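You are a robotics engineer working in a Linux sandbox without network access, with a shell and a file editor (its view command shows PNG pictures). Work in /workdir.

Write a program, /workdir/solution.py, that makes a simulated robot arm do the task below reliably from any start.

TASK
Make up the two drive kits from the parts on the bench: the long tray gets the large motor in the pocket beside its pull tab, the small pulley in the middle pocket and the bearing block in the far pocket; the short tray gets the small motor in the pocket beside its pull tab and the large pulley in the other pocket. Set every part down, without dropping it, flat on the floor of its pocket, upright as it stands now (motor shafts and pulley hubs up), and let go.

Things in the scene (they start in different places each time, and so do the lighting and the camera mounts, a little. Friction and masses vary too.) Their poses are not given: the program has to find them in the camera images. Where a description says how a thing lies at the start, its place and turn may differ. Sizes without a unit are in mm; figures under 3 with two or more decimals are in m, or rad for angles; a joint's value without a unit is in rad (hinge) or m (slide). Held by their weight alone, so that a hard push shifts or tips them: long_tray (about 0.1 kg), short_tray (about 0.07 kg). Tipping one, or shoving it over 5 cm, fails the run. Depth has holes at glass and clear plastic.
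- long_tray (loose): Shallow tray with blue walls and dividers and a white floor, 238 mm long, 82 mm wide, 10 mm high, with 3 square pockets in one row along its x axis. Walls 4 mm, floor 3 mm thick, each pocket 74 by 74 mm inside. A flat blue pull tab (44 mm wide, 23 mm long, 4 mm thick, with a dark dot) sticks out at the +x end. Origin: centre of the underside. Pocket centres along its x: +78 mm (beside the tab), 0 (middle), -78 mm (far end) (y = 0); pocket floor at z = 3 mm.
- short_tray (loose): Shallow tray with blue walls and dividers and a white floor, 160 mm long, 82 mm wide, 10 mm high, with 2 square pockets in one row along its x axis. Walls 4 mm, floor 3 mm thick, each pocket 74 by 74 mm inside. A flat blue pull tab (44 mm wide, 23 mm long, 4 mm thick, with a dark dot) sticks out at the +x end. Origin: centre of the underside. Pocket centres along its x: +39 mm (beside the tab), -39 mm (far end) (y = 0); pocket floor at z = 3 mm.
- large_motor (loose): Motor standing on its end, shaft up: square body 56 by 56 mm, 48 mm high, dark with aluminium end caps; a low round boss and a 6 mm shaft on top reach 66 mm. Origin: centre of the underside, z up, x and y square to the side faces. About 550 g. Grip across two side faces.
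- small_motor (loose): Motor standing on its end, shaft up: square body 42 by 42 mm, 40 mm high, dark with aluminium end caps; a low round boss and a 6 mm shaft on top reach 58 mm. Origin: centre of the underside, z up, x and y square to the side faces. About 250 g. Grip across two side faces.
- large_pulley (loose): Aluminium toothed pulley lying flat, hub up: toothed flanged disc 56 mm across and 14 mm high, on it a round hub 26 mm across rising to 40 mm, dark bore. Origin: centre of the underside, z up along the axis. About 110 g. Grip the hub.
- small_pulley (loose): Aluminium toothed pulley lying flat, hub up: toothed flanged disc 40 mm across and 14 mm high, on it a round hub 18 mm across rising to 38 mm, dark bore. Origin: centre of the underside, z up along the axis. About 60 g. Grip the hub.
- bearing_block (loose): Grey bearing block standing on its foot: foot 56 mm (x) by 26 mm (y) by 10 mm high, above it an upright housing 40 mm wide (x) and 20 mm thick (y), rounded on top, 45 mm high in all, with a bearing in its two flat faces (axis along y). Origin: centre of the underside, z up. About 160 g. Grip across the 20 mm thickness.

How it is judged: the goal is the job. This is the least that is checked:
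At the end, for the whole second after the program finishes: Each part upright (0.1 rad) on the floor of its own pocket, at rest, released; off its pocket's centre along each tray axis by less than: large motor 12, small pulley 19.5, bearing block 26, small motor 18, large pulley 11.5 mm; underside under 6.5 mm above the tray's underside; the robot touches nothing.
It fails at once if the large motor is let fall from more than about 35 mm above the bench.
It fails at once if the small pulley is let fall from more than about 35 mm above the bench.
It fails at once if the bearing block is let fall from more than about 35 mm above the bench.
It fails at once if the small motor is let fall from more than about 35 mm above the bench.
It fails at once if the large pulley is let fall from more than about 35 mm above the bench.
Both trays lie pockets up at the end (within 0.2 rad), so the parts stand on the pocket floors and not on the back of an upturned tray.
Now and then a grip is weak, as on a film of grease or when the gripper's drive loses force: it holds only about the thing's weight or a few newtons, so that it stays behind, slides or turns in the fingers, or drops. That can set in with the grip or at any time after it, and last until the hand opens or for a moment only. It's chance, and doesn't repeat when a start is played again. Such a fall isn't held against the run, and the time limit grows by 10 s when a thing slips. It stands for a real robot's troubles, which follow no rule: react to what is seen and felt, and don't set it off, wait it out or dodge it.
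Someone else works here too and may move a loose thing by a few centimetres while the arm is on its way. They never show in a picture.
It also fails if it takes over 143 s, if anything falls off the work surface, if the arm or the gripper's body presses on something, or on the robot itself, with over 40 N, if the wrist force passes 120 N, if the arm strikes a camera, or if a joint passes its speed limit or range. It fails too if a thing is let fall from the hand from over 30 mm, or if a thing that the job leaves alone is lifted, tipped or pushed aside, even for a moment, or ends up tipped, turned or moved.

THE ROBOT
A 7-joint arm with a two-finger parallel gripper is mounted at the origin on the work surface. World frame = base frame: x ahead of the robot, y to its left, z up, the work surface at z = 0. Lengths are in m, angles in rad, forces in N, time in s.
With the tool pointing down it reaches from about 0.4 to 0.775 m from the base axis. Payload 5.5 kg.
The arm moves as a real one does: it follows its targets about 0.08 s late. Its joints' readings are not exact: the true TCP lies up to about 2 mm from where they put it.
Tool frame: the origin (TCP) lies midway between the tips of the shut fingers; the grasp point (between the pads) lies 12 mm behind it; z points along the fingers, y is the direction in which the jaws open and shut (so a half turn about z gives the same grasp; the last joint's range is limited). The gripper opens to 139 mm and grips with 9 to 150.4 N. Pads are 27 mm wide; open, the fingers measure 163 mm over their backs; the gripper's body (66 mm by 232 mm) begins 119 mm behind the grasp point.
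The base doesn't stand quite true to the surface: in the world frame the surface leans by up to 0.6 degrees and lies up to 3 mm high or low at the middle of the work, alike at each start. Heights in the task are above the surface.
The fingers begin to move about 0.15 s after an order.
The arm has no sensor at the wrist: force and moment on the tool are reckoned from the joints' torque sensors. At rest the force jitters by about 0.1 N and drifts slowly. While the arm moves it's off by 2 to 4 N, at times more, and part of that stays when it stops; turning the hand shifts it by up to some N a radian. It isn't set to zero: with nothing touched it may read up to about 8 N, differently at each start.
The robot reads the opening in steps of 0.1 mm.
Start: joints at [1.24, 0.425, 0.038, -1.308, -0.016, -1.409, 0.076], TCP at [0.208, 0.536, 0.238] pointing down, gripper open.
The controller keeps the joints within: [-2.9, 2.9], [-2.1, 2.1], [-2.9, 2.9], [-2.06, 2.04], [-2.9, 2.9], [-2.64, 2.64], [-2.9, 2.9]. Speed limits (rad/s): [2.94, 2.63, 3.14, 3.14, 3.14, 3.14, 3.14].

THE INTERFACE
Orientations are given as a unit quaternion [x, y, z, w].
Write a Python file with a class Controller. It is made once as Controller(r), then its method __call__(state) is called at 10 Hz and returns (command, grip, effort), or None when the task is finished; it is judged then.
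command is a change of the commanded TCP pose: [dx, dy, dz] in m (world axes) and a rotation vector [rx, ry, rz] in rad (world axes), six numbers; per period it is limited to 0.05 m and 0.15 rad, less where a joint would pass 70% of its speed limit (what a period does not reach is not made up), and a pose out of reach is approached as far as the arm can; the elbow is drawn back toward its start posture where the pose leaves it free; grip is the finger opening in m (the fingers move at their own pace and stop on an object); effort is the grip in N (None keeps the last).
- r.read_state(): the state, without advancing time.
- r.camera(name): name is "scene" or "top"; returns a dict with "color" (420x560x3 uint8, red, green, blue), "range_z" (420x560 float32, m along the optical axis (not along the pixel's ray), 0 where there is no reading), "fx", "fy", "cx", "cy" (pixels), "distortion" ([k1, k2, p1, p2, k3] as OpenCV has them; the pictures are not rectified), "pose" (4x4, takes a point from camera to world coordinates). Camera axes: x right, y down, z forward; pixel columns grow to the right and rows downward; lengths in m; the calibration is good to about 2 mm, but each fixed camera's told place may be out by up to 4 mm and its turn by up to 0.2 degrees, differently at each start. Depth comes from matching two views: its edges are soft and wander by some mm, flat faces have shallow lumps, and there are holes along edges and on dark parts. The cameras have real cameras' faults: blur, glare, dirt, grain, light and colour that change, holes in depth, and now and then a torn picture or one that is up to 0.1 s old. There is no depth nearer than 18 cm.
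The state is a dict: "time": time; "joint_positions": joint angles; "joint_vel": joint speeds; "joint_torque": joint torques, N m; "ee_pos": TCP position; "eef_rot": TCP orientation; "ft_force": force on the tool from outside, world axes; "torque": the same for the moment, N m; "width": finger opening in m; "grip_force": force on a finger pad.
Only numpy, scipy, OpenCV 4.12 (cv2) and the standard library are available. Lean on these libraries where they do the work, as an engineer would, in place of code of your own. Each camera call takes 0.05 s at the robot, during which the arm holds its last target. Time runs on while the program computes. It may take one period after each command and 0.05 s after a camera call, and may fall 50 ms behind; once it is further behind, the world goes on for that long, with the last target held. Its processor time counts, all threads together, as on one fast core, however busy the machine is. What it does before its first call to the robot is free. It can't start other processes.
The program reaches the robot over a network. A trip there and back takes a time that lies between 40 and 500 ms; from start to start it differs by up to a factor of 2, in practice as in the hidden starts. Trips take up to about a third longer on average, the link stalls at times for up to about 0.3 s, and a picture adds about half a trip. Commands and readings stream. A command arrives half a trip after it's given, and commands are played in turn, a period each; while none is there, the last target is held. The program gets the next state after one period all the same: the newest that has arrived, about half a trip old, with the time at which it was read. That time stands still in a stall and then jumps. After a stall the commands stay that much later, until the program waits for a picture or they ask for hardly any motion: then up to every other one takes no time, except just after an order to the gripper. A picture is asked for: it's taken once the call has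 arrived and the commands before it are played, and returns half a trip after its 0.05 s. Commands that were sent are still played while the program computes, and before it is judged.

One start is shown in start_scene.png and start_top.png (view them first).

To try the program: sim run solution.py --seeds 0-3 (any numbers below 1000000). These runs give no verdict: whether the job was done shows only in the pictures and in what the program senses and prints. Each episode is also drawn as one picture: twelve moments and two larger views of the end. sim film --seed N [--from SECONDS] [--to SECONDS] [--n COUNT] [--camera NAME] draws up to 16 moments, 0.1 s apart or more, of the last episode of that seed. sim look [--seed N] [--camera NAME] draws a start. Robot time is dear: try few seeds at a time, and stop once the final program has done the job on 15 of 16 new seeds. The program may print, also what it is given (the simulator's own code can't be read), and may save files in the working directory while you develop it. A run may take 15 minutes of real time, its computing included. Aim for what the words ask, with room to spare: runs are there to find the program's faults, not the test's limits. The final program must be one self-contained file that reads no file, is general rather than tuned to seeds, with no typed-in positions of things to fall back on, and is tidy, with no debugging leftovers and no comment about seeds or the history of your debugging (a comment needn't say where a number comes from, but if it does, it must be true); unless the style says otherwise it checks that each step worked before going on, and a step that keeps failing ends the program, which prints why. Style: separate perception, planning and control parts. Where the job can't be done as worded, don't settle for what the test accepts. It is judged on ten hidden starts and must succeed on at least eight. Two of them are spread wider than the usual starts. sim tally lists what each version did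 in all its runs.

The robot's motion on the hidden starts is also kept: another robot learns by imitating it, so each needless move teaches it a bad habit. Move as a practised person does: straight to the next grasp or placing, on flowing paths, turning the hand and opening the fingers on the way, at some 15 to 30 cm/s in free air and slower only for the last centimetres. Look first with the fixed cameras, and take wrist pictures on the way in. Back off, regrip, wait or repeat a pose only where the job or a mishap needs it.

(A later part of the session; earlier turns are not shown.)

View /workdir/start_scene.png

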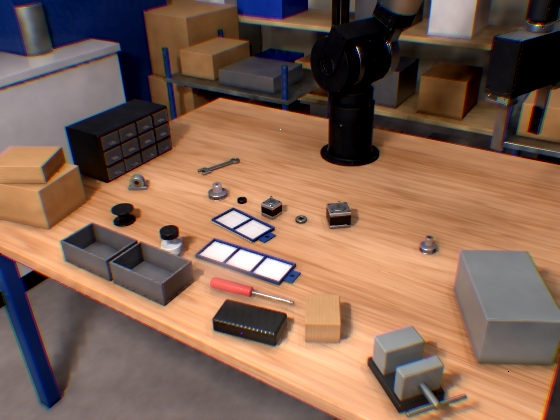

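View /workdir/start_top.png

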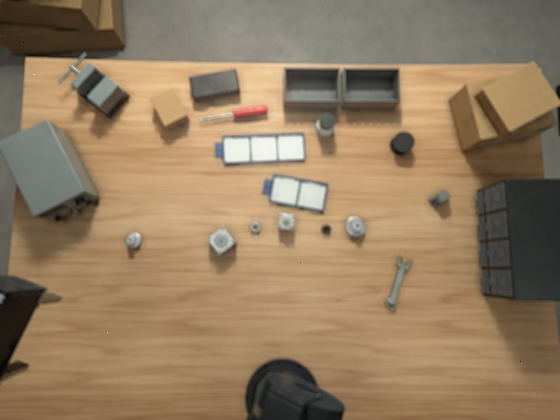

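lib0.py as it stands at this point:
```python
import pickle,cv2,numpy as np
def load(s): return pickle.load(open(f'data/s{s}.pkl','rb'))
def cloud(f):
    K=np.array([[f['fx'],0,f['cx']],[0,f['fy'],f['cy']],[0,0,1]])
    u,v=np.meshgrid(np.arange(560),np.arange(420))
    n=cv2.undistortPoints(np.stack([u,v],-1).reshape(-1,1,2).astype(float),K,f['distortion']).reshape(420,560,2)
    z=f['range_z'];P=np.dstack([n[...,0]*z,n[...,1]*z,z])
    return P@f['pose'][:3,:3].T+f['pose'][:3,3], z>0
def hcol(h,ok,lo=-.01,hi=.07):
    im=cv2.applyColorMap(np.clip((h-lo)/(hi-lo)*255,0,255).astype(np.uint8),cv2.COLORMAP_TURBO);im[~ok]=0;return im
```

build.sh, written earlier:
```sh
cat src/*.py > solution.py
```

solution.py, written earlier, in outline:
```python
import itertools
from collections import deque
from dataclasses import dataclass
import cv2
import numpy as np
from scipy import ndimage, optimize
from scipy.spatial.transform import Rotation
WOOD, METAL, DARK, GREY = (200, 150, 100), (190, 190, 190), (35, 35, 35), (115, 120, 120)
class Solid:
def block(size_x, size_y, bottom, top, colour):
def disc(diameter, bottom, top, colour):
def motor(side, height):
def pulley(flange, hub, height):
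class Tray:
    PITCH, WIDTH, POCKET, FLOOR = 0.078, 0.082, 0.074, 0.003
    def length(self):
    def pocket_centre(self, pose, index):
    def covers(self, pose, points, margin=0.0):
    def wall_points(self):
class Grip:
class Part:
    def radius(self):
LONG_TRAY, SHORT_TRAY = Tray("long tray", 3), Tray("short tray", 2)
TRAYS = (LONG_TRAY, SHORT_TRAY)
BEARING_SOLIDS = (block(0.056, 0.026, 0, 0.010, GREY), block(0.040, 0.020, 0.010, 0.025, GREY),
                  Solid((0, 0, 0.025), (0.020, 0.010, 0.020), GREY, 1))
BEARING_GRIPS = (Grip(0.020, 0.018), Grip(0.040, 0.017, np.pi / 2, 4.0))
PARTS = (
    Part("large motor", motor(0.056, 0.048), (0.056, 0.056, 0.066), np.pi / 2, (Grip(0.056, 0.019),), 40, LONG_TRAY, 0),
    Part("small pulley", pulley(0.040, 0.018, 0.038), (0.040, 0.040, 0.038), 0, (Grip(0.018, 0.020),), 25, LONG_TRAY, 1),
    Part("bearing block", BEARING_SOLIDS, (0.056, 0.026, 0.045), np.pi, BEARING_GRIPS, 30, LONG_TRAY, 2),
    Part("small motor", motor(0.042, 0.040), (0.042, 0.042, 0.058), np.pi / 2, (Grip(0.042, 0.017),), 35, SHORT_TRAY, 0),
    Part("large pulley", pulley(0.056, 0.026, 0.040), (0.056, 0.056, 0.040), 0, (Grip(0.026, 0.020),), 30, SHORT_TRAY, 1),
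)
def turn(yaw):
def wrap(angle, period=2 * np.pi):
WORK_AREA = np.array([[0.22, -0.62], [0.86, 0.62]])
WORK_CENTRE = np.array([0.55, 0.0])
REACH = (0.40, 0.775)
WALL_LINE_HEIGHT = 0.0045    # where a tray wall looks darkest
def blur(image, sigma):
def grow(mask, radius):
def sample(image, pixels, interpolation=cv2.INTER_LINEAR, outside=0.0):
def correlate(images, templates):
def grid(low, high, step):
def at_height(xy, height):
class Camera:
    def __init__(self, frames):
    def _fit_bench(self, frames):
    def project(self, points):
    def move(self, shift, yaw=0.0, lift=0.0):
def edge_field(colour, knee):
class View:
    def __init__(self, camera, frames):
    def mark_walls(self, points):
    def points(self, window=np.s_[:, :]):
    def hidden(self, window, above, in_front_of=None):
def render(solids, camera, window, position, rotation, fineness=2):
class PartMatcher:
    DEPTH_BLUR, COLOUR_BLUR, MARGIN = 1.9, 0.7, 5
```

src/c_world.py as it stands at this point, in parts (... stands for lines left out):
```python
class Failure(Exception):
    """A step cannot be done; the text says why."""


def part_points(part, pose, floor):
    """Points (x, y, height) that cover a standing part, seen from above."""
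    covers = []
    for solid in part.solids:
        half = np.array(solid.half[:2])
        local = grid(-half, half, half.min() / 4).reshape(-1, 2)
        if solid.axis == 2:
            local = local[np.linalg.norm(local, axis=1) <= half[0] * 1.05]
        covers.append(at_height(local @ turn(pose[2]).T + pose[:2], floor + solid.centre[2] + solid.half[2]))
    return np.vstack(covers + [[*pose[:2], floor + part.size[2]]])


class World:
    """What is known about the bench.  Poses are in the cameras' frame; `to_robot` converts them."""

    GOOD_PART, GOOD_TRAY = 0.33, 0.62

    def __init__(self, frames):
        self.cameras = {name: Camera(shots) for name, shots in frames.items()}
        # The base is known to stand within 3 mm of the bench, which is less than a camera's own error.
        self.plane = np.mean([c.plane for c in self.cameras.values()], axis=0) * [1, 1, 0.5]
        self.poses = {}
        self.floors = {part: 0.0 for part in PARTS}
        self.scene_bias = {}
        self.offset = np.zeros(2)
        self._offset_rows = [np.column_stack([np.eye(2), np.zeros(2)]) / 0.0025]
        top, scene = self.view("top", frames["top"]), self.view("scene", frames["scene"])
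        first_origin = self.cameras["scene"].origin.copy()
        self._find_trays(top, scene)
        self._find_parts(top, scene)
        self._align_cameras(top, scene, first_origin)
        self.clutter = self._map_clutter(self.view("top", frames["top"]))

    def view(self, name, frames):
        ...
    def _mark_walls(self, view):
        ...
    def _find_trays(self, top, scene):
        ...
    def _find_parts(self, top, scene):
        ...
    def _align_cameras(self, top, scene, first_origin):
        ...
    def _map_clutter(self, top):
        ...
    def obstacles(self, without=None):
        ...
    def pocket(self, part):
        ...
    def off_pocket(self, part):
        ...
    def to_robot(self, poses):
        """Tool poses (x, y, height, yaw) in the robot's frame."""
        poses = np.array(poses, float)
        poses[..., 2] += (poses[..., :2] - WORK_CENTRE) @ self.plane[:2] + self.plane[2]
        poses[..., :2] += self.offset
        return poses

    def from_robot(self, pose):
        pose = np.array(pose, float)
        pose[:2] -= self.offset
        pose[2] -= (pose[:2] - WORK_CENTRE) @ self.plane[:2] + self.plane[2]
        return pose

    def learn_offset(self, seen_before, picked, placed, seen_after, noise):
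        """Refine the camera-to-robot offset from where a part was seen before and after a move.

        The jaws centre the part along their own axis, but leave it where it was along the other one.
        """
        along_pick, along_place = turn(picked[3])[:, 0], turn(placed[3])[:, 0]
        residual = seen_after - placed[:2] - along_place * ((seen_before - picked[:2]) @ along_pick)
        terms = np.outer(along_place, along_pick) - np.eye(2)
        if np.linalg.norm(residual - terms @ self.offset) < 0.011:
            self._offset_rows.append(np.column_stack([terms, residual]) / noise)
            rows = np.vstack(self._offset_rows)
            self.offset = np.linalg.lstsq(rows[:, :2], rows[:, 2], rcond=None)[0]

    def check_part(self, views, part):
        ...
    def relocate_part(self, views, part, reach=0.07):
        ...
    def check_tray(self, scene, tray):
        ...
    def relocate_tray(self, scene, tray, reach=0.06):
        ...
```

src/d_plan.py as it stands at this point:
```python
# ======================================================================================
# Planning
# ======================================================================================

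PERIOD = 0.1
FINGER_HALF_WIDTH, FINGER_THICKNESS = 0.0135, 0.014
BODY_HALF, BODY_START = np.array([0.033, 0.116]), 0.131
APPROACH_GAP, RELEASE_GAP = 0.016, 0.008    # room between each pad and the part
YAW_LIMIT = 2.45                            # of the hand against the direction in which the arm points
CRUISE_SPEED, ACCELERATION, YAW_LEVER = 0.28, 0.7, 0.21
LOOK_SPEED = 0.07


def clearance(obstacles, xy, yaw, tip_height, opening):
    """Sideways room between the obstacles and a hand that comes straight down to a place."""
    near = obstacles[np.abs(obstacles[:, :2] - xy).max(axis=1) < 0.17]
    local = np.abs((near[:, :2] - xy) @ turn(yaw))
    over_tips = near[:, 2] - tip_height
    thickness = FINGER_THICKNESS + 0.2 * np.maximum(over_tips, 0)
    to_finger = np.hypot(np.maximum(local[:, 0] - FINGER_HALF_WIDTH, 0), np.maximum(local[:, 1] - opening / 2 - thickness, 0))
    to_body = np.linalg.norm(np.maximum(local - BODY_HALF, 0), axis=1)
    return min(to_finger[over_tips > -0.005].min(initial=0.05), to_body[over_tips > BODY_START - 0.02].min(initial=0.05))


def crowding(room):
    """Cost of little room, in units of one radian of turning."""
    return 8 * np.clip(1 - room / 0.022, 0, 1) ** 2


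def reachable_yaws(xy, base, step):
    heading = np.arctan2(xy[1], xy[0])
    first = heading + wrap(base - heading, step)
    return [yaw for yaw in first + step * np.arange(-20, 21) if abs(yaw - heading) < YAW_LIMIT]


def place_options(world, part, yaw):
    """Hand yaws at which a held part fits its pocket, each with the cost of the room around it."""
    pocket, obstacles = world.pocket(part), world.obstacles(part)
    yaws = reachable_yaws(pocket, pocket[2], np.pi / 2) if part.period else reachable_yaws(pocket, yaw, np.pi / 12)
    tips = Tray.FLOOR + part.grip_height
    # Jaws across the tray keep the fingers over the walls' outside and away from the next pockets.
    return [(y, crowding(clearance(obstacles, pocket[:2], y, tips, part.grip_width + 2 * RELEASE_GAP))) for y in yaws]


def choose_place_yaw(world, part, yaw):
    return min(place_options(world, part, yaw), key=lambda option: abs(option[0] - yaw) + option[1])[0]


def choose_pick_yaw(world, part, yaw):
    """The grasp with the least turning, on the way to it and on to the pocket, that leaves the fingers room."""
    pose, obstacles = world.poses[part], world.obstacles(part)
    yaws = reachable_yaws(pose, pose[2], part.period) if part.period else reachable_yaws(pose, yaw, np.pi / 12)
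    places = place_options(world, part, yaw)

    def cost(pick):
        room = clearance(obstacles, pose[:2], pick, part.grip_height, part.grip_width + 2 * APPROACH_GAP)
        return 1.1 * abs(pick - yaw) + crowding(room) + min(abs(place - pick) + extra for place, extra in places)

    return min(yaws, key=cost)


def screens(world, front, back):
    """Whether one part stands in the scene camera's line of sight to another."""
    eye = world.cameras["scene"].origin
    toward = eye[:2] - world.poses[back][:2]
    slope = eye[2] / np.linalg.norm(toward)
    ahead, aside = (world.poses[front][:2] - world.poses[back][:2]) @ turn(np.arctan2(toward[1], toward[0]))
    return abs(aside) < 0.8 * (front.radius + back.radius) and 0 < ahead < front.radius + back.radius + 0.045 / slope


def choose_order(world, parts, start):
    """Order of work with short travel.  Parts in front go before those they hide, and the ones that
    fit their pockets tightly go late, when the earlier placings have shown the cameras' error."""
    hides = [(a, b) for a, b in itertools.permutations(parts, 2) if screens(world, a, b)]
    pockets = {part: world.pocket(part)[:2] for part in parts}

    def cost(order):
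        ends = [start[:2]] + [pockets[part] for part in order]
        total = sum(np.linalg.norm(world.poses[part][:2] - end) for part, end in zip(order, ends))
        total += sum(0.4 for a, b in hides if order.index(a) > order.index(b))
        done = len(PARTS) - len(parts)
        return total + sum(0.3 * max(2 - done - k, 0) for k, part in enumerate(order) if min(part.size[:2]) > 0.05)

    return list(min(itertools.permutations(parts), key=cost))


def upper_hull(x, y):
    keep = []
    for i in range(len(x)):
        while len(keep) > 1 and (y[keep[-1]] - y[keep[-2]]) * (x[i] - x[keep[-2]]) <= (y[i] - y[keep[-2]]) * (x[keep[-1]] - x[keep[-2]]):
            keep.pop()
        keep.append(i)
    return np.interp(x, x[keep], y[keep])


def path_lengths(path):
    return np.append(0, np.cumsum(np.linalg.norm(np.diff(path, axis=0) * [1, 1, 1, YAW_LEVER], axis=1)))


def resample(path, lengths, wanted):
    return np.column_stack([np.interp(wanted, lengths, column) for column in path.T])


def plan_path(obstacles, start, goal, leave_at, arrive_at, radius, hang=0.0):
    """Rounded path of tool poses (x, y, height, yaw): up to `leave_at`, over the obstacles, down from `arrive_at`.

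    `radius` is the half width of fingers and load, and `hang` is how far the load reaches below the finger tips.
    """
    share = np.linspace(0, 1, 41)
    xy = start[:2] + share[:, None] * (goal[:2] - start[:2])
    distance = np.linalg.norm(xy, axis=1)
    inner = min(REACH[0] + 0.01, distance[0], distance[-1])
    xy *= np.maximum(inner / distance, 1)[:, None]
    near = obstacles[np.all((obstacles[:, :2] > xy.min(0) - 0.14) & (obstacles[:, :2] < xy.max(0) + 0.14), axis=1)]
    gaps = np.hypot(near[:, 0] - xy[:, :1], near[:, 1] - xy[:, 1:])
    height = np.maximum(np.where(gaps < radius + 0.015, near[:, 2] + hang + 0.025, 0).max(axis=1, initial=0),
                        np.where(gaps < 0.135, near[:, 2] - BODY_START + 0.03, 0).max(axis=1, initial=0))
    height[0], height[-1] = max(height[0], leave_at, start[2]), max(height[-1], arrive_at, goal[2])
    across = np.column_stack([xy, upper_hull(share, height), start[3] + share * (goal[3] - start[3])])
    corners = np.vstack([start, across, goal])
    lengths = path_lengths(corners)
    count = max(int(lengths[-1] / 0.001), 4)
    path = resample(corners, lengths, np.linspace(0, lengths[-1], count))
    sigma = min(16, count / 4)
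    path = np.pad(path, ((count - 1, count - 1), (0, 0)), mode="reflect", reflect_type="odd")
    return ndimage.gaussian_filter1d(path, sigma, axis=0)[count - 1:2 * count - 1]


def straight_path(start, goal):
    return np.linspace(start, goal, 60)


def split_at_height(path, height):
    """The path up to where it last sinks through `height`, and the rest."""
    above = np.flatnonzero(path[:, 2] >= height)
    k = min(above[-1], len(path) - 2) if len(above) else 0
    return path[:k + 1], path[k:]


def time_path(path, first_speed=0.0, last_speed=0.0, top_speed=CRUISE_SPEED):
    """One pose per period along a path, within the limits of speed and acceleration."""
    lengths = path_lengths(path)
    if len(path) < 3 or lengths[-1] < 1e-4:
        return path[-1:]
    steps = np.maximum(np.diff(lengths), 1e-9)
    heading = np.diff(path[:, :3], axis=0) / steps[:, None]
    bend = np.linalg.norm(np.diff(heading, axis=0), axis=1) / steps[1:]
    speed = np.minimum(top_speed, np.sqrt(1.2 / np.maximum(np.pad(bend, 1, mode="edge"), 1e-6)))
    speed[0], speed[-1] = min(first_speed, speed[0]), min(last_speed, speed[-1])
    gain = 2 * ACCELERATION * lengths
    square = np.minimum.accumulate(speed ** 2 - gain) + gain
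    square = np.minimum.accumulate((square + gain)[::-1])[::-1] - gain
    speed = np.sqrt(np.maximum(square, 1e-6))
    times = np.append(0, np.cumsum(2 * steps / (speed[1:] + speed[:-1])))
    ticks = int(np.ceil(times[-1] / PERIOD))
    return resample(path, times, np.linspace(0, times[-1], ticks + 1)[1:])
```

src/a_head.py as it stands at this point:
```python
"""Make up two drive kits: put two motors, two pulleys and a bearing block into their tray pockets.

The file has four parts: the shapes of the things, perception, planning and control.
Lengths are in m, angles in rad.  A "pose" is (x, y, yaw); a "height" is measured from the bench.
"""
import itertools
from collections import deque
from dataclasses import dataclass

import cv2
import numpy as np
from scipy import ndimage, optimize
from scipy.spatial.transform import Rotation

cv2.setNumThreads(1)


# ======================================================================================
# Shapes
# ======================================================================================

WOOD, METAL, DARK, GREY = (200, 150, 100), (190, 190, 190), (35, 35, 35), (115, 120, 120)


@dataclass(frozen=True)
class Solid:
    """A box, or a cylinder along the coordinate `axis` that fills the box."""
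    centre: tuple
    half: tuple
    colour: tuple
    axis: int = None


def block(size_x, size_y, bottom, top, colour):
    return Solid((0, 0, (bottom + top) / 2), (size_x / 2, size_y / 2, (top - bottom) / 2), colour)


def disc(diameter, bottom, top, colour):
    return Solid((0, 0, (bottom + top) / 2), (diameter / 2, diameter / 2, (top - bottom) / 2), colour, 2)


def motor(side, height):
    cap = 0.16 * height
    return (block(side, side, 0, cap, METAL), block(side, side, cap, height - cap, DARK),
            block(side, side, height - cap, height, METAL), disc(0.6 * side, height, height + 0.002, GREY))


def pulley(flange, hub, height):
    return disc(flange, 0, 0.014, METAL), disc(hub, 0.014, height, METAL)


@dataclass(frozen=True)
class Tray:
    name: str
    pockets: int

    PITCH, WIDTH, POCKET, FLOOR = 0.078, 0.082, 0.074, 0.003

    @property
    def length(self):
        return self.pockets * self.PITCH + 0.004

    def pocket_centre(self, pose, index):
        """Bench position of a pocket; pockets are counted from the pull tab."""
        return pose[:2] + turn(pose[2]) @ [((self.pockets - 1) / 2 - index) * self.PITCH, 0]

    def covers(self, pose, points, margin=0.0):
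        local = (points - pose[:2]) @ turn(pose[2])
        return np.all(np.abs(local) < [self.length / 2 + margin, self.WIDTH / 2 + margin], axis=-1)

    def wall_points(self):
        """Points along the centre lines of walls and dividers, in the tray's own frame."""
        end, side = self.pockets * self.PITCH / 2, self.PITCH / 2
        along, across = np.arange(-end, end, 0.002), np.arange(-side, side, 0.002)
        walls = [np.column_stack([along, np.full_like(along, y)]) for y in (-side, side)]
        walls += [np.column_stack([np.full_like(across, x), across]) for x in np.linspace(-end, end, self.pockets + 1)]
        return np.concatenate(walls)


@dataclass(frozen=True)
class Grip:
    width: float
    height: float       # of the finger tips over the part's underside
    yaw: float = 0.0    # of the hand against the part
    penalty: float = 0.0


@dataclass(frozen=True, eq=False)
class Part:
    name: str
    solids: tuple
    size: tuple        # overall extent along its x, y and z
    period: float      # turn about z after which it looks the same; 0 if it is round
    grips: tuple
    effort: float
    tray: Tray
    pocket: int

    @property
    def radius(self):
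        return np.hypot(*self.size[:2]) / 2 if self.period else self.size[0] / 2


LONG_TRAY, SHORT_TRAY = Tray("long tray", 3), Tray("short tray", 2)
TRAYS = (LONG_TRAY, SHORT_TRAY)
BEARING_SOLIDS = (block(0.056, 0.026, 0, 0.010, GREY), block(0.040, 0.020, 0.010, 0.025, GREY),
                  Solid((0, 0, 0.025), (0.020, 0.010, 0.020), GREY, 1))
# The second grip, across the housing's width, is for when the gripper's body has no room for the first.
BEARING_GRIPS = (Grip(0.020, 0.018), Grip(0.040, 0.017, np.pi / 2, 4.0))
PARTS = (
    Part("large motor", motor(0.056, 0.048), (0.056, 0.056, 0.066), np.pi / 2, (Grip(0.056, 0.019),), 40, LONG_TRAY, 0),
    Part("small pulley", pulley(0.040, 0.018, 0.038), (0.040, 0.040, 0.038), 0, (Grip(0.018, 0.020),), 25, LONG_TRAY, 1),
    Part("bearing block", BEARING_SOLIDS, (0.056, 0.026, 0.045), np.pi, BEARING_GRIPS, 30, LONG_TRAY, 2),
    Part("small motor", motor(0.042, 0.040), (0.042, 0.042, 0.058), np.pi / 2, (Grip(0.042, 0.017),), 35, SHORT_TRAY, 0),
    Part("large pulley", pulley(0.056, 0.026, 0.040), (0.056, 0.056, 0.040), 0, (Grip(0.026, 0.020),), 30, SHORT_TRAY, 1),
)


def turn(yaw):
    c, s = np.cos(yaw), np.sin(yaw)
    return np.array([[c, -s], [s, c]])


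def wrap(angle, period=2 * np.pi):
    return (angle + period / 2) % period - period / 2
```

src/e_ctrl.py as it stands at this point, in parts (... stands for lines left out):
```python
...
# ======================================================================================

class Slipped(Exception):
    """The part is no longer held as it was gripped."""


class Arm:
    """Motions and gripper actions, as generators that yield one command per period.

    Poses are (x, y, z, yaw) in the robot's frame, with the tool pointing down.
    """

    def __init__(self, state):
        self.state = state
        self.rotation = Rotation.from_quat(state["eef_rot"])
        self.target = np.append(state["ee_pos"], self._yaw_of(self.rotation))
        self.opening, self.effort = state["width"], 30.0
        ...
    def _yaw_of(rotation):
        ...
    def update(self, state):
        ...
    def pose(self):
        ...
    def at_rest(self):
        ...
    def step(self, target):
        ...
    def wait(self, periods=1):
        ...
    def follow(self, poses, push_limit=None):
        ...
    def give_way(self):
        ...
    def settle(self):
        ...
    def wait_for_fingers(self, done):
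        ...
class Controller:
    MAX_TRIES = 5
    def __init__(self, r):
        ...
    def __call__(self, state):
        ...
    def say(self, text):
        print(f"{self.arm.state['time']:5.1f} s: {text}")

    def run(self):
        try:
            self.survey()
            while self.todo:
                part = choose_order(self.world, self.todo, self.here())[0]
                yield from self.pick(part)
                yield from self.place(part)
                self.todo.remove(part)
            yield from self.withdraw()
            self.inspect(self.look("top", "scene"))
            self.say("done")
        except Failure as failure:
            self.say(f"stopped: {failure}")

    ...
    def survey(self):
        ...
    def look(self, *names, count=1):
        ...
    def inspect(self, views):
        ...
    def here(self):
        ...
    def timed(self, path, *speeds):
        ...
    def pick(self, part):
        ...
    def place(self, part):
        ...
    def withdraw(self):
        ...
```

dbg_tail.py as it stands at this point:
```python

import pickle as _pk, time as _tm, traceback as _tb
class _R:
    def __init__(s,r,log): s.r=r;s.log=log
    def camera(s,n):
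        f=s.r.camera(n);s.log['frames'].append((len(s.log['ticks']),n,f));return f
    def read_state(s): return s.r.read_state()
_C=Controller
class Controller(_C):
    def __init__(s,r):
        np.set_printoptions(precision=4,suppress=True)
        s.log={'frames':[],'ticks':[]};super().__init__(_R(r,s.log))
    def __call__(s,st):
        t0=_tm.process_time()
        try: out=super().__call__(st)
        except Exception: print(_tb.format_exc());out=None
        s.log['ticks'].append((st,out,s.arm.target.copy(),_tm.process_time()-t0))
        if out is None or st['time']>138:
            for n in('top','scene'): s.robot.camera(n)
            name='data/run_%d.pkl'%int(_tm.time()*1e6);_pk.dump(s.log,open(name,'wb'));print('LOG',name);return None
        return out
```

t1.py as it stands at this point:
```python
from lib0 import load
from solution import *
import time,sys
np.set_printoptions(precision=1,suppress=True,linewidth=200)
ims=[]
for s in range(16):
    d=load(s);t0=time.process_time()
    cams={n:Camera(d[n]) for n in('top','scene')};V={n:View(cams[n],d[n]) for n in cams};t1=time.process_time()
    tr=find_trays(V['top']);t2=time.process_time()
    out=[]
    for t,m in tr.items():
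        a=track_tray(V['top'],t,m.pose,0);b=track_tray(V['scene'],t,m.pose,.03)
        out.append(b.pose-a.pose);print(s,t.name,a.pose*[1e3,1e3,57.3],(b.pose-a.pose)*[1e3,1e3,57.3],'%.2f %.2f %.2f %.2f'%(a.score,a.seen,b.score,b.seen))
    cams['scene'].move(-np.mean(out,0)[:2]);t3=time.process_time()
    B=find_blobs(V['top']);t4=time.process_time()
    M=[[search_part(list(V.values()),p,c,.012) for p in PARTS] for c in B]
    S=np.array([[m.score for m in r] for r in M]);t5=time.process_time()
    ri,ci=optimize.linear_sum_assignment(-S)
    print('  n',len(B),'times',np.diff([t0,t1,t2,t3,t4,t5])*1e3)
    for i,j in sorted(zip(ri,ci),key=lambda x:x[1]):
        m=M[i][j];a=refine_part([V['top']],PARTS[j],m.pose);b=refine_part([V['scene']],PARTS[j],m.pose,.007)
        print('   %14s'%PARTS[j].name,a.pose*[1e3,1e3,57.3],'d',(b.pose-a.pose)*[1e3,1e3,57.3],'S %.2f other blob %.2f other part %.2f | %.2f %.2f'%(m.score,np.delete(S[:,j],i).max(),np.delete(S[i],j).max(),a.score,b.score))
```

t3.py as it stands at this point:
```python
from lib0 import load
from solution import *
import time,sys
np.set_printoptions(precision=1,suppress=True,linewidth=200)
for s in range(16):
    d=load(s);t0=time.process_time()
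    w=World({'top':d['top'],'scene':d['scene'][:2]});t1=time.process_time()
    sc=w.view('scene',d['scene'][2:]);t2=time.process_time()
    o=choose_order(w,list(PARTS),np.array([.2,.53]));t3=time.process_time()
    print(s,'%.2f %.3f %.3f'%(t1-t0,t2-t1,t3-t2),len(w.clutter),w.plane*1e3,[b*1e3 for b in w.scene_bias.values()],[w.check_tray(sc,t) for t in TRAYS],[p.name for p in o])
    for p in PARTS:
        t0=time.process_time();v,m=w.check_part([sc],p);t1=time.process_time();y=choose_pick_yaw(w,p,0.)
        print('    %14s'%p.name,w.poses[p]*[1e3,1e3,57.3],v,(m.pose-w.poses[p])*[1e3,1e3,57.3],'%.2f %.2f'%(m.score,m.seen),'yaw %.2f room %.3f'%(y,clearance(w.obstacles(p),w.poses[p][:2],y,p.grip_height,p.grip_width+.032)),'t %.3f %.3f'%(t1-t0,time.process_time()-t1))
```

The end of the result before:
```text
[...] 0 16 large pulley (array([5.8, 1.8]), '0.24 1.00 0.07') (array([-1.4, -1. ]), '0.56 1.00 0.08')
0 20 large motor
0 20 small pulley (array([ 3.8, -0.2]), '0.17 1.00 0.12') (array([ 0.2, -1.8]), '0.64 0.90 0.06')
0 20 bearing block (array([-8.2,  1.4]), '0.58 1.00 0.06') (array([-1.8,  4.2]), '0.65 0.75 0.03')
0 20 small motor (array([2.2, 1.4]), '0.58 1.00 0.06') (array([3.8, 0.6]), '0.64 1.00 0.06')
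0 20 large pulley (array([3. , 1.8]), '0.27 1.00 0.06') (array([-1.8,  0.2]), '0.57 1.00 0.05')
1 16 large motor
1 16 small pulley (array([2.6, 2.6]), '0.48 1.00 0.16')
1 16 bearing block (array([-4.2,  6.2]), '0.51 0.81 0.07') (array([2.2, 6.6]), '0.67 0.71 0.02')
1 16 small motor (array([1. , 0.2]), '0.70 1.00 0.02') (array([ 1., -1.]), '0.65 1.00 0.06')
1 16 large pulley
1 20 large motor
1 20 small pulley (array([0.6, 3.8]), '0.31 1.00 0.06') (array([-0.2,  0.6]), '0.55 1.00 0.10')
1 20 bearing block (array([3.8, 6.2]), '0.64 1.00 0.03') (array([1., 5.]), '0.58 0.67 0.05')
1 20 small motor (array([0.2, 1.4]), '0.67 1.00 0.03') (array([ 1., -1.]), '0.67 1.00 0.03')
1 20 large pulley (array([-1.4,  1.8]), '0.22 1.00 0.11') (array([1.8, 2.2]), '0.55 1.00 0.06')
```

```bash
cd /workdir; python3 - <<'E'
s=open('src/c_world.py').read()
s=s.replace("GOOD_PART, GOOD_TRAY = 0.33, 0.62","GOOD_PART, GOOD_TRAY, MAX_MISFIT = 0.25, 0.62, 0.4")
a=s.index('    def learn_offset')
s=s[:a]+'''    def learn_offset(self, seen_before, picked, placed, seen_after):
        """Refine the camera-to-robot offset from where a part was seen before and after it was moved.

        The jaws centre a part along their own axis, but leave it where it was along the other one.
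        """
        along_pick, axes = turn(picked[3])[:, 0], turn(placed[3])
        residual = seen_after - placed[:2] - axes[:, 0] * ((seen_before - picked[:2]) @ along_pick)
        terms = np.outer(axes[:, 0], along_pick) - np.eye(2)
        if np.linalg.norm(residual - terms @ self.offset) < 0.011:
            self._offset_rows.append(axes.T @ np.column_stack([terms, residual]) / [[0.0035], [0.0018]])
            rows = np.vstack(self._offset_rows)
            self.offset = np.linalg.lstsq(rows[:, :2], rows[:, 2], rcond=None)[0]

    def offset_doubt(self):
        """Covariance of the camera-to-robot offset."""
        rows = np.vstack(self._offset_rows)[:, :2]
        return np.linalg.inv(rows.T @ rows)

    def floor_at(self, xy):
        return Tray.FLOOR if any(tray.covers(self.poses[tray], xy) for tray in TRAYS) else 0.0

    def in_pocket(self, part):
        """Whether a part lies within the walls of its pocket, as far as the cameras can tell."""
        half = np.array(part.size[:2]) / 2
        if part.period:
            half = np.abs(turn(self.poses[part][2] - self.poses[part.tray][2])) @ half
        return bool(np.all(np.abs(self.off_pocket(part)) + half < Tray.POCKET / 2 + 0.0025))

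    def _convincing(self, match, extra=0.0):
        return match.seen > 0.55 and match.score > self.GOOD_PART + extra and match.misfit < self.MAX_MISFIT

    def check_part(self, views, part):
        """Whether a part is THERE where it is believed to be, GONE or HIDDEN; and the best match nearby."""
        reach = 0.012 if self.floors[part] else 0.007
        match = refine_part(views, part, self.poses[part], reach, self.floors[part])
        if match.seen < 0.55:
            return HIDDEN, match
        near = np.abs(match.pose[:2] - self.poses[part][:2]).max() < reach - 0.001
        square = abs(match.pose[2] - self.poses[part][2]) < 0.19 or not part.period
        return THERE if near and square and self._convincing(match) else GONE, match

    def relocate_part(self, views, part, centres=None, reach=0.07):
        """Search for a part around some places, by default its last one.  On success it is updated."""
        best = None
        for centre in [self.poses[part][:2]] if centres is None else centres:
            match = search_part(views, part, centre, reach, self.floor_at(centre))
            match = refine_part(views, part, match.pose, floor=self.floor_at(match.pose[:2]))
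            if self._convincing(match, 0.12) and not self._taken(match.pose[:2], part) and (best is None or match.score > best.score):
                best = match
        if best is not None:
            self.poses[part], self.floors[part] = best.pose, self.floor_at(best.pose[:2])
        return best is not None

    def find_part(self, views, part):
        """Search for a part among all humps that no other part or clutter accounts for."""
        centres = []
        for centre in itertools.chain.from_iterable(find_blobs(view) for view in views):
            if not self._taken(centre, part) and all(np.linalg.norm(centre - c) > 0.015 for c in centres):
                centres.append(centre)
        return self.relocate_part(views, part, centres, 0.024)

    def _taken(self, xy, part):
        on_clutter = np.any((np.linalg.norm(self.clutter[:, :2] - xy, axis=1) < 0.008) & (self.clutter[:, 2] > 0.018))
        return on_clutter or any(np.linalg.norm(xy - self.poses[p][:2]) < 0.025 for p in PARTS if p is not part)

    def check_tray(self, scene, tray):
        """Whether a tray is THERE where it is believed to be, GONE or HIDDEN."""
        expected = self.poses[tray] + [*self.scene_bias[tray], 0]
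        match = track_tray(scene, tray, expected, 0)
        if match.seen < 0.2:
            return HIDDEN
        shift = max(np.linalg.norm(tray.pocket_centre(match.pose, k) - tray.pocket_centre(expected, k)) for k in range(tray.pockets))
        return THERE if shift < 0.003 and match.score > self.GOOD_TRAY else GONE

    def relocate_tray(self, scene, tray, reach=0.06):
        """Search for a tray around its last place.  On success it is updated, and the parts in it with it."""
        old = self.poses[tray]
        match = track_tray(scene, tray, track_tray(scene, tray, old, reach).pose, 0)
        if match.score < self.GOOD_TRAY or match.seen < 0.2:
            return False
        new = self.poses[tray] = match.pose - [*self.scene_bias[tray], 0]
        for part in PARTS:
            pose = self.poses[part]
            if self.floors[part] and tray.covers(old, pose[:2]):
                self.poses[part] = np.append(new[:2] + turn(new[2] - old[2]) @ (pose[:2] - old[:2]), pose[2] + new[2] - old[2])
        self._mark_walls(scene)
        return True

    def keep_track(self, scene, thing):
        """Follow a part or tray if it has been moved."""
        if thing in TRAYS:
            return self.check_tray(scene, thing) == GONE and self.relocate_tray(scene, thing)
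        verdict, match = self.check_part([scene], thing)
        return verdict == GONE and match.seen > 0.8 and self.relocate_part([scene], thing)


'''
s=s.replace('''class Failure(Exception):''','''THERE, GONE, HIDDEN = "there", "gone", "hidden"


class Failure(Exception):''')
s=s.replace("np.zeros(2)]) / 0.0025]","np.zeros(2)]) / 0.003]")
s=s.replace('''"""Tool poses (x, y, height, yaw) in the robot's frame."""''','''"""Tool poses (x, y, height, yaw, tilt) in the robot's frame."""''')
open('src/c_world.py','w').write(s)

s=open('src/d_plan.py').read()
a=s.index('PERIOD = ');b=s.index('def screens')
s=s[:a]+'''# A tool pose is (x, y, height, yaw, tilt); tilt leans the hand about the jaws' axis, toward its own +x.

PERIOD = 0.1
FINGER_HALF_WIDTH, FINGER_THICKNESS = 0.0135, 0.013
BODY_HALF, BODY_START = np.array([0.033, 0.116]), 0.131
APPROACH_GAP, RELEASE_GAP = 0.016, 0.008    # room between each pad and the part
YAW_LIMIT = 2.45                            # of the hand against the direction in which the arm points
CRUISE_SPEED, LOOK_SPEED, ACCELERATION = 0.28, 0.07, 0.7
TURN_LEVER = 0.21                           # path length that one radian counts for


@dataclass(frozen=True)
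class Grasp:
    grip: Grip
    yaw: float
    tilt: float
    gap: float

    @property
    def height(self):
        """Of the TCP over the part's underside; a tilted finger's corner reaches lower than it."""
        return self.grip.height + FINGER_HALF_WIDTH * abs(np.sin(self.tilt))

    @property
    def opening(self):
        return self.grip.width + 2 * self.gap


def clearance(obstacles, xy, floor, grasp):
    """Sideways room between the obstacles and a hand that comes straight down to a place."""
    local = (obstacles[:, :2] - xy) @ turn(grasp.yaw)
    over_tips = obstacles[:, 2] - floor - grasp.grip.height
    lean = np.tan(grasp.tilt) * np.maximum(over_tips, 0) / 2
    to_finger = np.hypot(np.maximum(np.abs(local[:, 0] - lean) - np.abs(lean) - FINGER_HALF_WIDTH, 0),
                         np.maximum(np.abs(local[:, 1]) - grasp.opening / 2 - FINGER_THICKNESS, 0))
    to_body = np.linalg.norm(np.maximum(np.abs(local - [BODY_START * np.sin(grasp.tilt), 0]) - BODY_HALF, 0), axis=1)
    body_bottom = BODY_START * np.cos(grasp.tilt) - BODY_HALF[0] * abs(np.sin(grasp.tilt))
    return min(to_finger[over_tips > -0.005].min(initial=0.05), to_body[over_tips > body_bottom - 0.01].min(initial=0.05))


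def nearby(obstacles, xy):
    return obstacles[(np.linalg.norm(obstacles[:, :2] - xy, axis=1) < np.where(obstacles[:, 2] > 0.11, 0.17, 0.1))]


def crowding(room):
    """Cost of little room, in units of one radian of turning."""
    return 12 * max(1 - room / 0.018, 0) ** 2


def reachable_yaws(xy, base, step):
    heading = np.arctan2(xy[1], xy[0])
    first = heading + wrap(base - heading, step)
    return [yaw for yaw in first + step * np.arange(-20, 21) if abs(yaw - heading) < YAW_LIMIT]


def place_options(world, part, grasp):
    """Hand yaws at which a held part fits its pocket, each with the cost of little room around it."""
    pocket = world.pocket(part)
    obstacles = nearby(world.obstacles(part), pocket[:2])
    yaws = reachable_yaws(pocket, pocket[2], np.pi / 2) if part.period else reachable_yaws(pocket, grasp.yaw, np.pi / 8)
    return [(yaw, crowding(clearance(obstacles, pocket[:2], Tray.FLOOR, replace(grasp, yaw=yaw, gap=RELEASE_GAP)))) for yaw in yaws]


def best_place(part, pick_yaw, options, doubt):
    """Cost and yaw of the best way to set a part down: little turning, room, and little effect of the cameras' error."""
    play = (Tray.POCKET - max(part.size[:2])) / 2

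    def cost(yaw, crowded):
        effect = np.outer(turn(yaw)[:, 0], turn(pick_yaw)[:, 0]) - np.eye(2)
        return abs(yaw - pick_yaw) + crowded + 6 * np.trace(effect @ doubt @ effect.T) / play ** 2

    return min((cost(*option), option[0]) for option in options)


def choose_place_yaw(world, part, grasp):
    return best_place(part, grasp.yaw, place_options(world, part, grasp), world.offset_doubt())[1]


def choose_grasp(world, part, yaw):
    """The grasp with the least turning, on the way to it and on to the pocket, that leaves the hand room.

    The hand stays upright and opens wide unless something is in the way.
    """
    pose, doubt = world.poses[part], world.offset_doubt()
    obstacles = nearby(world.obstacles(part), pose[:2])
    best_cost, best = np.inf, None
    for grip, tilt, gap in itertools.product(part.grips, (0.0, 0.3, -0.3), (APPROACH_GAP, 0.011)):
        penalty = grip.penalty + 8 * abs(tilt) + 150 * (APPROACH_GAP - gap)
        if penalty >= best_cost:
            continue
        places = place_options(world, part, Grasp(grip, yaw, tilt, gap))
        for pick in reachable_yaws(pose, pose[2] + grip.yaw, part.period) if part.period else reachable_yaws(pose, yaw, np.pi / 8):
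            grasp, cost = Grasp(grip, pick, tilt, gap), penalty + 1.1 * abs(pick - yaw)
            if cost < best_cost:
                cost += crowding(clearance(obstacles, pose[:2], world.floors[part], grasp)) + best_place(part, pick, places, doubt)[0]
            if cost < best_cost:
                best_cost, best = cost, grasp
    return best


'''+s[b:]
s=s.replace("[1, 1, 1, YAW_LEVER]","[1, 1, 1, TURN_LEVER, TURN_LEVER]")
s=s.replace("start[3] + share * (goal[3] - start[3])","start[3:] + share[:, None] * (goal[3:] - start[3:])")
s=s.replace("Rounded path of tool poses (x, y, height, yaw):","Rounded path of tool poses:")
s=s.replace("near[:, 2] + hang + 0.025","near[:, 2] + hang + 0.028")
s=s.replace("near[:, 2] - BODY_START + 0.03","near[:, 2] - BODY_START + 0.04")
open('src/d_plan.py','w').write(s)
s=open('src/a_head.py').read().replace("import dataclass","import dataclass, replace").replace("import deque","import Counter, deque")
open('src/a_head.py','w').write(s)
E
cat > src/e_ctrl.py <<'E'
# ======================================================================================
# Control
# ======================================================================================

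class Mishap(Exception):
    """A step went wrong in a way that another try may mend; the text says how."""


class Arm:
    """Motions and gripper actions, as generators that yield one command per period.

    Poses are tool poses in the robot's frame.
    """

    def __init__(self, state):
        self.state, self.fresh = state, True
        self.rotation = Rotation.from_quat(state["eef_rot"])
        x_axis = self.rotation.apply([1, 0, 0])
        self.target = np.array([*state["ee_pos"], np.arctan2(x_axis[1], x_axis[0]), 0.0])
        self.velocity = np.zeros(5)    # per period
        self.opening, self.effort = state["width"], 30.0
        self.held_width = None
        self.forces = deque([state["ft_force"][2]], maxlen=7)

    def update(self, state):
        self.fresh = state["time"] > self.state["time"]
        self.state = state
        self.forces.append(state["ft_force"][2])

    @property
    def pose(self):
        """The measured position, with the commanded turn."""
        return np.append(self.state["ee_pos"], self.target[3:])

    @property
    def slipped(self):
        return self.held_width is not None and abs(self.state["width"] - self.held_width) > 0.004

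    def step(self, target):
        rotation = Rotation.from_euler("xyz", [np.pi, target[4], target[3]])
        command = np.append(target[:3] - self.target[:3], (rotation * self.rotation.inv()).as_rotvec())
        self.velocity, self.target, self.rotation = target - self.target, np.array(target), rotation
        yield command, self.opening, self.effort

    def wait(self, periods=1):
        for _ in range(periods):
            yield from self.step(self.target)

    def wait_until(self, done, periods=20):
        for _ in range(periods):
            if done():
                return True
            yield from self.wait()
        return done()

    def brake(self):
        velocity = self.velocity
        for share in (0.6, 0.25):
            yield from self.step(self.target + share * velocity)

    def settle(self):
        """Wait for the arm to stand, and take note of any motion that the robot has cut short."""
        yield from self.wait(2)
        yield from self.wait_until(lambda: self.fresh and np.abs(self.state["joint_vel"]).max() < 0.015)
        if np.linalg.norm(self.pose - self.target) > 0.003:
            self.target, self.rotation = self.pose, Rotation.from_quat(self.state["eef_rot"])

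    def follow(self, poses):
        """Go through poses; stop if the load slips."""
        for pose in poses:
            yield from self.step(pose)
            if self.slipped:
                yield from self.brake()
                raise Mishap("it slipped in the fingers")

    def descend(self, poses, free_force):
        """Go down through poses.  Returns False, having stopped pressing, if something is in the way."""
        for pose in poses:
            yield from self.follow([pose])
            if self.state["ft_force"][2] - free_force > 10:
                yield from self.step(self.at_z(self.pose[2]))
                return False
        return True

    def touch_down(self, free_force, expected, lowest):
        """Creep down until the load is carried from below.  Returns the TCP's z there, or None."""
        for _ in range(120):
            z = self.pose[2]
            if self.state["ft_force"][2] - free_force > 6 and z - self.target[2] < 0.004:
                return z
            if z < lowest:
                break
            # The target stays just under the arm, so that a late reading cannot make it press hard.
            pace, lead = (0.0006, 0.002) if z < expected + 0.006 else (0.0012, 0.003)
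            yield from self.follow([self.at_z(min(self.target[2], max(self.target[2] - pace, z - lead)))])
        return None

    def at_z(self, z):
        return np.array([*self.target[:2], z, *self.target[3:]])

    def start_closing(self, effort):
        self.opening, self.effort = 0.0, effort
        yield from self.wait()

    def finish_closing(self, width):
        """Wait for a firm grip on something `width` wide."""
        yield from self.wait_until(lambda: self.state["grip_force"] > 0.6 * self.effort and self.state["width"] < width + 0.002, 12)
        if abs(self.state["width"] - width) > 0.002:
            raise Mishap(f"the fingers closed to {self.state['width'] * 1000:.1f} mm")
        if self.state["grip_force"] < 0.6 * self.effort:
            raise Mishap("the grip is weak")
        self.held_width = self.state["width"]

    def release(self, gap):
        width = self.state["width"]
        self.held_width, self.opening = None, width + 2 * gap
        yield from self.step(self.at_z(max(self.target[2], self.pose[2])))
        if not (yield from self.wait_until(lambda: self.state["width"] > width + 0.0003 and self.state["grip_force"] < 0.3 * self.effort)):
            raise Failure("the fingers do not open")


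class Controller:
    """The job, as a script that is advanced by one command per call."""

    MAX_TRIES = 5

    def __init__(self, r):
        self.robot = r
        self.arm = self.world = None
        self.todo = list(PARTS)
        self.tries = Counter()
        self.unseen = {}         # parts set down and not yet seen there, with the record for `learn_offset`
        self.chores = deque()    # picture checks that can wait, done while the arm moves
        self.script = self.run()

    def __call__(self, state):
        if self.arm is None:
            self.arm = Arm(state)
        else:
            self.arm.update(state)
        for _ in range(min(len(self.chores), 2)):
            scene, thing = self.chores.popleft()
            if self.world.keep_track(scene, thing):
                self.say(f"the {thing.name} has moved")
        return next(self.script, None)

    def say(self, text):
        print(f"{self.arm.state['time']:5.1f} s: {text}")

    def run(self):
        try:
            self.survey()
            while self.todo:
                while self.todo:
                    yield from self.transfer(choose_order(self.world, self.todo, self.here())[0])
                yield from self.rise(0.11)
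                yield from self.final_check()
            self.say("both kits are made up")
        except Failure as failure:
            self.say(f"stopped: {failure}")

    def transfer(self, part):
        """Put one part into its pocket, trying again after a mishap."""
        while True:
            self.tries[part] += 1
            if self.tries[part] > self.MAX_TRIES:
                raise Failure(f"the {part.name} is not in its pocket after {self.MAX_TRIES} tries")
            try:
                grasp = yield from self.pick(part)
                yield from self.place(part, grasp)
                self.todo.remove(part)
                return
            except Mishap as mishap:
                self.say(f"{part.name}: {mishap}")
                yield from self.let_go(part)
                yield from self.find_again(part)
                if self.world.floors[part] and self.world.in_pocket(part):
                    self.todo.remove(part)
                    return

    # ---- looking

    def survey(self):
        for retries_left in (2, 1, 0):
            frames = {name: [self.robot.camera(name) for _ in range(count)] for name, count in (("top", 3), ("scene", 2))}
            try:
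                self.world = World(frames)
                return
            except Failure:
                if not retries_left:
                    raise

    def look(self, *names, count=1):
        self.chores.clear()
        frames = {name: [self.robot.camera(name) for _ in range(count)] for name in names}
        return [self.world.view(name, shots) for name, shots in frames.items()]

    def glance(self, part):
        """One scene picture on the way; what it shows of the other loose things is worked out later."""
        scene, = self.look("scene")
        self.chores.extend((scene, thing) for thing in [*TRAYS, *self.todo] if thing is not part)
        return scene

    def confirm_placings(self, views):
        """Tick off the parts that are seen in their pockets, and learn the cameras' error from them."""
        world = self.world
        for part in list(self.unseen):
            verdict, match = world.check_part(views, part)
            if verdict == THERE:
                world.poses[part] = match.pose
                if world.in_pocket(part):
                    world.learn_offset(*self.unseen.pop(part), match.pose[:2])
                    self.say(f"the {part.name} is in its pocket, {np.round(world.off_pocket(part) * 1000, 1)} mm off centre")

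    def final_check(self):
        """Look at every pocket; a part that is not in its own goes back on the list."""
        world = self.world
        yield from self.arm.wait()
        views = self.look("top", "scene", count=2)
        for tray in TRAYS:
            world.keep_track(views[1], tray)
        self.confirm_placings(views)
        for part in PARTS:
            verdict, _ = world.check_part(views, part)
            if verdict == THERE and part not in self.unseen or verdict == HIDDEN and part not in self.unseen:
                continue
            self.unseen.pop(part, None)
            self.say(f"the {part.name} is not seen where it was put")
            yield from self.find_again(part)
            if not world.in_pocket(part):
                self.todo.append(part)
                return

    def find_again(self, part):
        """Find a part whose place is in doubt: from where the arm is, or else with the arm out of the way."""
        world = self.world
        for attempt in range(3):
            if attempt == 1:
                yield from self.stand_aside()
            yield from self.arm.settle()
            views = self.look("top", "scene", count=2)
            for tray in TRAYS:
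                world.keep_track(views[1], tray)
            if world.find_part(views, part) or world.relocate_part(views, part):
                self.say(f"the {part.name} stands at {np.round(world.poses[part][:2], 3)}")
                self.chores.extend((views[1], other) for other in self.todo if other is not part)
                return
        raise Failure(f"the {part.name} is nowhere to be seen standing upright")

    # ---- moving

    def here(self):
        return self.world.from_robot(self.arm.target)

    def timed(self, path, *speeds):
        return self.world.to_robot(time_path(path, *speeds))

    def rise(self, height):
        start = self.here()
        if start[2] < height:
            yield from self.arm.follow(self.timed(straight_path(start, np.array([*start[:2], height, *start[3:]]))))

    def stand_aside(self):
        """Swing the arm out of the top camera's view of the place where it is."""
        start = self.here()
        heading = np.arctan2(start[1], start[0])
        swing = -0.8 if heading > 0.25 else 0.8
        goal = np.array([*(0.45 * turn(heading + swing)[:, 0]), 0.2, start[3] + swing, 0.0])
        yield from self.arm.follow(self.timed(plan_path(self.world.obstacles(), start, goal, 0.11, 0.2, 0.06)))

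    def pick(self, part):
        """Go to a part, looking on the way in whether it is still there, and grip it."""
        world, arm = self.world, self.arm
        start = self.here()
        grasp = choose_grasp(world, part, start[3])
        look_height = world.floors[part] + part.size[2] + 0.012

        def path_to(grasp, start, obstacles, leave_at, arrive_at):
            goal = np.array([*world.poses[part][:2], world.floors[part] + grasp.height, grasp.yaw, grasp.tilt])
            return plan_path(obstacles, start, goal, leave_at, arrive_at, grasp.opening / 2 + FINGER_THICKNESS)

        approach, descent = split_at_height(path_to(grasp, start, world.obstacles(), 0.05, look_height + 0.015), look_height)
        for pose in self.timed(approach, 0.0, LOOK_SPEED):
            if pose[2] > 0.06:
                arm.opening = grasp.opening
            yield from arm.step(pose)
        arm.opening = grasp.opening

        verdict, _ = world.check_part([self.glance(part)], part)
        if verdict == GONE:
            views = self.look("scene", count=2)
            if world.check_part(views, part)[0] == GONE:
                if not world.relocate_part(views, part):
                    raise Mishap("it is no longer where it was")
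                self.say(f"the {part.name} has moved")
                start = self.here()
                grasp = choose_grasp(world, part, start[3])
                arm.opening = grasp.opening
                descent = path_to(grasp, start, world.obstacles(part), start[2], look_height + 0.008)
        speed = 0.05 if verdict == HIDDEN else 0.12
        if not (yield from arm.descend(self.timed(descent, LOOK_SPEED, 0.0, speed), np.median(arm.forces))):
            raise Mishap("the fingers met something on the way down")

        yield from arm.start_closing(part.effort)
        if self.unseen:
            views = self.look("top", "scene")
            yield from arm.wait()
            self.confirm_placings(views)
        yield from arm.finish_closing(grasp.grip.width)
        if np.linalg.norm(arm.pose - arm.target) > 0.003:
            yield from arm.settle()
        return grasp

    def place(self, part, grasp):
        """Carry the held part to its pocket, looking on the way in whether the tray is still there, and set it down."""
        world, arm = self.world, self.arm
        seen_before, picked = world.poses[part][:2], arm.pose
        rest = Tray.FLOOR + grasp.height
        radius = max(part.radius, grasp.grip.width / 2 + FINGER_THICKNESS)

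        def path_to_pocket(leave_at, arrive_at):
            goal = np.array([*world.pocket(part)[:2], rest + 0.0015, choose_place_yaw(world, part, grasp), grasp.tilt])
            return plan_path(world.obstacles(part), self.here(), goal, leave_at, arrive_at, radius, grasp.height)

        # The finger tips clear the part's top before they go sideways, in case the part has stayed behind.
        clear = world.floors[part] + part.size[2] + 0.015
        approach, descent = split_at_height(path_to_pocket(max(clear, rest + 0.04), rest + 0.045), rest + 0.028)
        yield from arm.follow(self.timed(approach, 0.0, LOOK_SPEED))

        tray_pose = world.poses[part.tray]
        if world.check_tray(self.glance(part), part.tray) == GONE:
            for retries_left in (2, 1, 0):
                scene, = self.look("scene", count=2)
                if world.check_tray(scene, part.tray) == THERE or world.relocate_tray(scene, part.tray):
                    break
                if not retries_left:
                    raise Mishap(f"the {part.tray.name} is no longer where it was")
            if world.poses[part.tray] is not tray_pose:
                self.say(f"the {part.tray.name} has moved")
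                descent = path_to_pocket(rest + 0.03, rest + 0.035)
        free_force = np.median(arm.forces)
        yield from arm.descend(self.timed(descent, LOOK_SPEED, 0.006, 0.08), free_force)
        expected = world.to_robot(descent[-1])[2] - 0.0015
        touch = yield from arm.touch_down(free_force, expected, expected - 0.006)
        placed = arm.pose
        yield from arm.release(RELEASE_GAP)
        world.poses[part], world.floors[part] = np.append(world.from_robot(placed)[:2], placed[3] - grasp.grip.yaw), Tray.FLOOR
        if touch is None or touch > expected + 0.0035:
            raise Mishap("it did not touch down at the height of the pocket's floor")
        self.unseen[part] = (seen_before, picked, placed)

    def let_go(self, part):
        """After a mishap: set down whatever is still in the fingers, open them, and rise clear."""
        world, arm = self.world, self.arm
        carrying, arm.held_width = arm.held_width is not None, None
        if carrying:
            yield from arm.settle()
            if arm.state["width"] > 0.003:
                free_force, bench = np.median(arm.forces), arm.target[2] - self.here()[2]
                yield from arm.touch_down(free_force, bench, bench + 0.012)
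            world.poses[part] = np.append(self.here()[:2], world.poses[part][2])
        if arm.opening == 0 and arm.state["width"] > 0.003:
            yield from arm.release(RELEASE_GAP)
        yield from self.rise(0.1)
E
python3 - <<'E'
s=open('/workdir/dbg_tail.py').read()
s+='''
_td=Arm.touch_down
def _td2(s,f,e,l):
    z=yield from _td(s,f,e,l);print('   touch %s'%(None if z is None else round((z-e)*1e3,1)));return z
Arm.touch_down=_td2
_cp=World.check_part
def _cp2(s,v,p):
    a,m=_cp(s,v,p)
    if a!=THERE or m.score<.35: print('   check',p.name,a,len(v),(m.pose-s.poses[p])*[1e3,1e3,57],'%.2f seen %.2f mis %.2f'%(m.score,m.seen,m.misfit))
    return a,m
World.check_part=_cp2
_lo=World.learn_offset
def _lo2(s,*a): _lo(s,*a);print('   offset',s.offset*1e3,'yaws %.0f %.0f'%(a[1][3]*57.3,a[2][3]*57.3))
World.learn_offset=_lo2
_tt=track_tray
def track_tray(v,t,p,r):
    m=_tt(v,t,p,r);d=(m.pose-p)*[1e3,1e3,57]
    if m.score<.8 or m.seen<.4 or np.abs(d).max()>2.5: print('   tray',t.name,r,d.round(1),'%.2f seen %.2f'%(m.score,m.seen))
    return m
_cg=choose_grasp
def choose_grasp(w,p,y):
    g=_cg(w,p,y);room=clearance(w.obstacles(p),w.poses[p][:2],w.floors[p],g)
    if g.tilt or g.grip.penalty or room<.015 or g.gap<.016: print('   grasp',p.name,g,room)
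    return g
'''
open('/workdir/dbg_tail.py','w').write(s.replace('precision=4','precision=3'))
E
sh build.sh
cat > t3.py <<'E'
from lib0 import load
from solution import *
import time,sys
np.set_printoptions(precision=1,suppress=True,linewidth=200)
for s in range(16):
    d=load(s);t0=time.process_time()
    w=World({'top':d['top'],'scene':d['scene'][:2]});t1=time.process_time()
    sc=w.view('scene',d['scene'][2:])
    print(s,'%.2f'%(t1-t0),[w.check_tray(sc,t) for t in TRAYS])
    for p in PARTS:
        t0=time.process_time();v,m=w.check_part([sc],p);t1=time.process_time();g=choose_grasp(w,p,0.);t2=time.process_time();room=clearance(w.obstacles(p),w.poses[p][:2],0,g)
        if v!=THERE or m.score<.45 or room<.018 or g.tilt or g.grip.penalty or t2-t1>.03:print('    %14s'%p.name,w.poses[p]*[1e3,1e3,57.3],v,(m.pose-w.poses[p])*[1e3,1e3,57.3],'%.2f %.2f %.2f'%(m.score,m.seen,m.misfit),g,'%.3f'%room,'t %.3f %.3f'%(t1-t0,t2-t1))
E
OMP_NUM_THREADS=1 python3 t3.py
```

```text
0 0.85 ['there', 'there']
1 0.88 ['there', 'there']
     bearing block [ 412.1 -431.1  172.3] there [0.2 1.4 2.5] 0.62 1.00 0.15 Grasp(grip=Grip(width=0.04, height=0.017, yaw=1.5707963267948966, penalty=4.0), yaw=np.float64(1.4362464978576173), tilt=0.0, gap=0.016) 0.050 t 0.013 0.009
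2 0.98 ['there', 'there']
     bearing block [437.8  89.8  22.8] there [-2.2  1.  -1.6] 0.40 0.59 0.12 Grasp(grip=Grip(width=0.02, height=0.018, yaw=0.0, penalty=0.0), yaw=np.float64(0.39838588902860284), tilt=0.0, gap=0.016) 0.045 t 0.014 0.003
3 0.90 ['there', 'there']
     bearing block [ 460.8 -461.    62. ] gone [-0.2  0.2 -8.3] 0.32 1.00 0.45 Grasp(grip=Grip(width=0.02, height=0.018, yaw=0.0, penalty=0.0), yaw=np.float64(1.0811578145429577), tilt=0.3, gap=0.016) 0.042 t 0.013 0.008
4 0.93 ['there', 'there']
      small pulley [ 356.1 -233.3    0. ] gone [-1.4 -1.   0. ] 0.20 1.00 0.20 Grasp(grip=Grip(width=0.018, height=0.02, yaw=0.0, penalty=0.0), yaw=np.float64(0.0), tilt=0.0, gap=0.016) 0.050 t 0.003 0.003
      large pulley [ 521.2 -304.1    0. ] there [ 1.4 -2.2  0. ] 0.45 1.00 0.17 Grasp(grip=Grip(width=0.026, height=0.02, yaw=0.0, penalty=0.0), yaw=np.float64(0.0), tilt=0.0, gap=0.016) 0.050 t 0.003 0.003
5 0.94 ['there', 'there']
      small pulley [402.8 222.9   0. ] gone [-1.8 -0.6  0. ] 0.27 1.00 0.44 Grasp(grip=Grip(width=0.018, height=0.02, yaw=0.0, penalty=0.0), yaw=np.float64(0.0), tilt=0.0, gap=0.016) 0.050 t 0.003 0.003
6 0.86 ['there', 'there']
      small pulley [348.2 258.    0. ] there [0.6 0.6 0. ] 0.29 1.00 0.27 Grasp(grip=Grip(width=0.018, height=0.02, yaw=0.0, penalty=0.0), yaw=np.float64(0.0), tilt=0.0, gap=0.016) 0.050 t 0.003 0.003
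7 0.85 ['there', 'there']
8 0.92 ['there', 'there']
     bearing block [ 367.6 -232.5   28.6] there [ 5.   5.  -0.8] 0.56 1.00 0.17 Grasp(grip=Grip(width=0.02, height=0.018, yaw=0.0, penalty=0.0), yaw=np.float64(0.4995010030493299), tilt=0.0, gap=0.011) 0.017 t 0.013 0.004
9 0.89 ['there', 'there']
      large pulley [ 455.9 -319.4    0. ] gone [0.2 0.2 0. ] 0.28 1.00 0.43 Grasp(grip=Grip(width=0.026, height=0.02, yaw=0.0, penalty=0.0), yaw=np.float64(0.0), tilt=0.0, gap=0.016) 0.050 t 0.003 0.003
10 0.93 ['there', 'there']
11 0.89 ['there', 'there']
      small pulley [ 428.5 -100.8    0. ] there [-0.6  0.2  0. ] 0.28 1.00 0.33 Grasp(grip=Grip(width=0.018, height=0.02, yaw=0.0, penalty=0.0), yaw=np.float64(0.0), tilt=0.0, gap=0.016) 0.017 t 0.003 0.003
12 0.87 ['there', 'there']
      small pulley [ 516.7 -102.6    0. ] there [-0.2 -0.2  0. ] 0.42 0.86 0.18 Grasp(grip=Grip(width=0.018, height=0.02, yaw=0.0, penalty=0.0), yaw=np.float64(0.0), tilt=0.0, gap=0.016) 0.050 t 0.003 0.003
13 1.04 ['there', 'there']
14 0.92 ['there', 'there']
15 0.99 ['there', 'there']
      small pulley [ 486.7 -350.1    0. ] there [-3.  -1.4  0. ] 0.34 1.00 0.37 Grasp(grip=Grip(width=0.018, height=0.02, yaw=0.0, penalty=0.0), yaw=np.float64(0.0), tilt=0.0, gap=0.016) 0.050 t 0.003 0.003
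```

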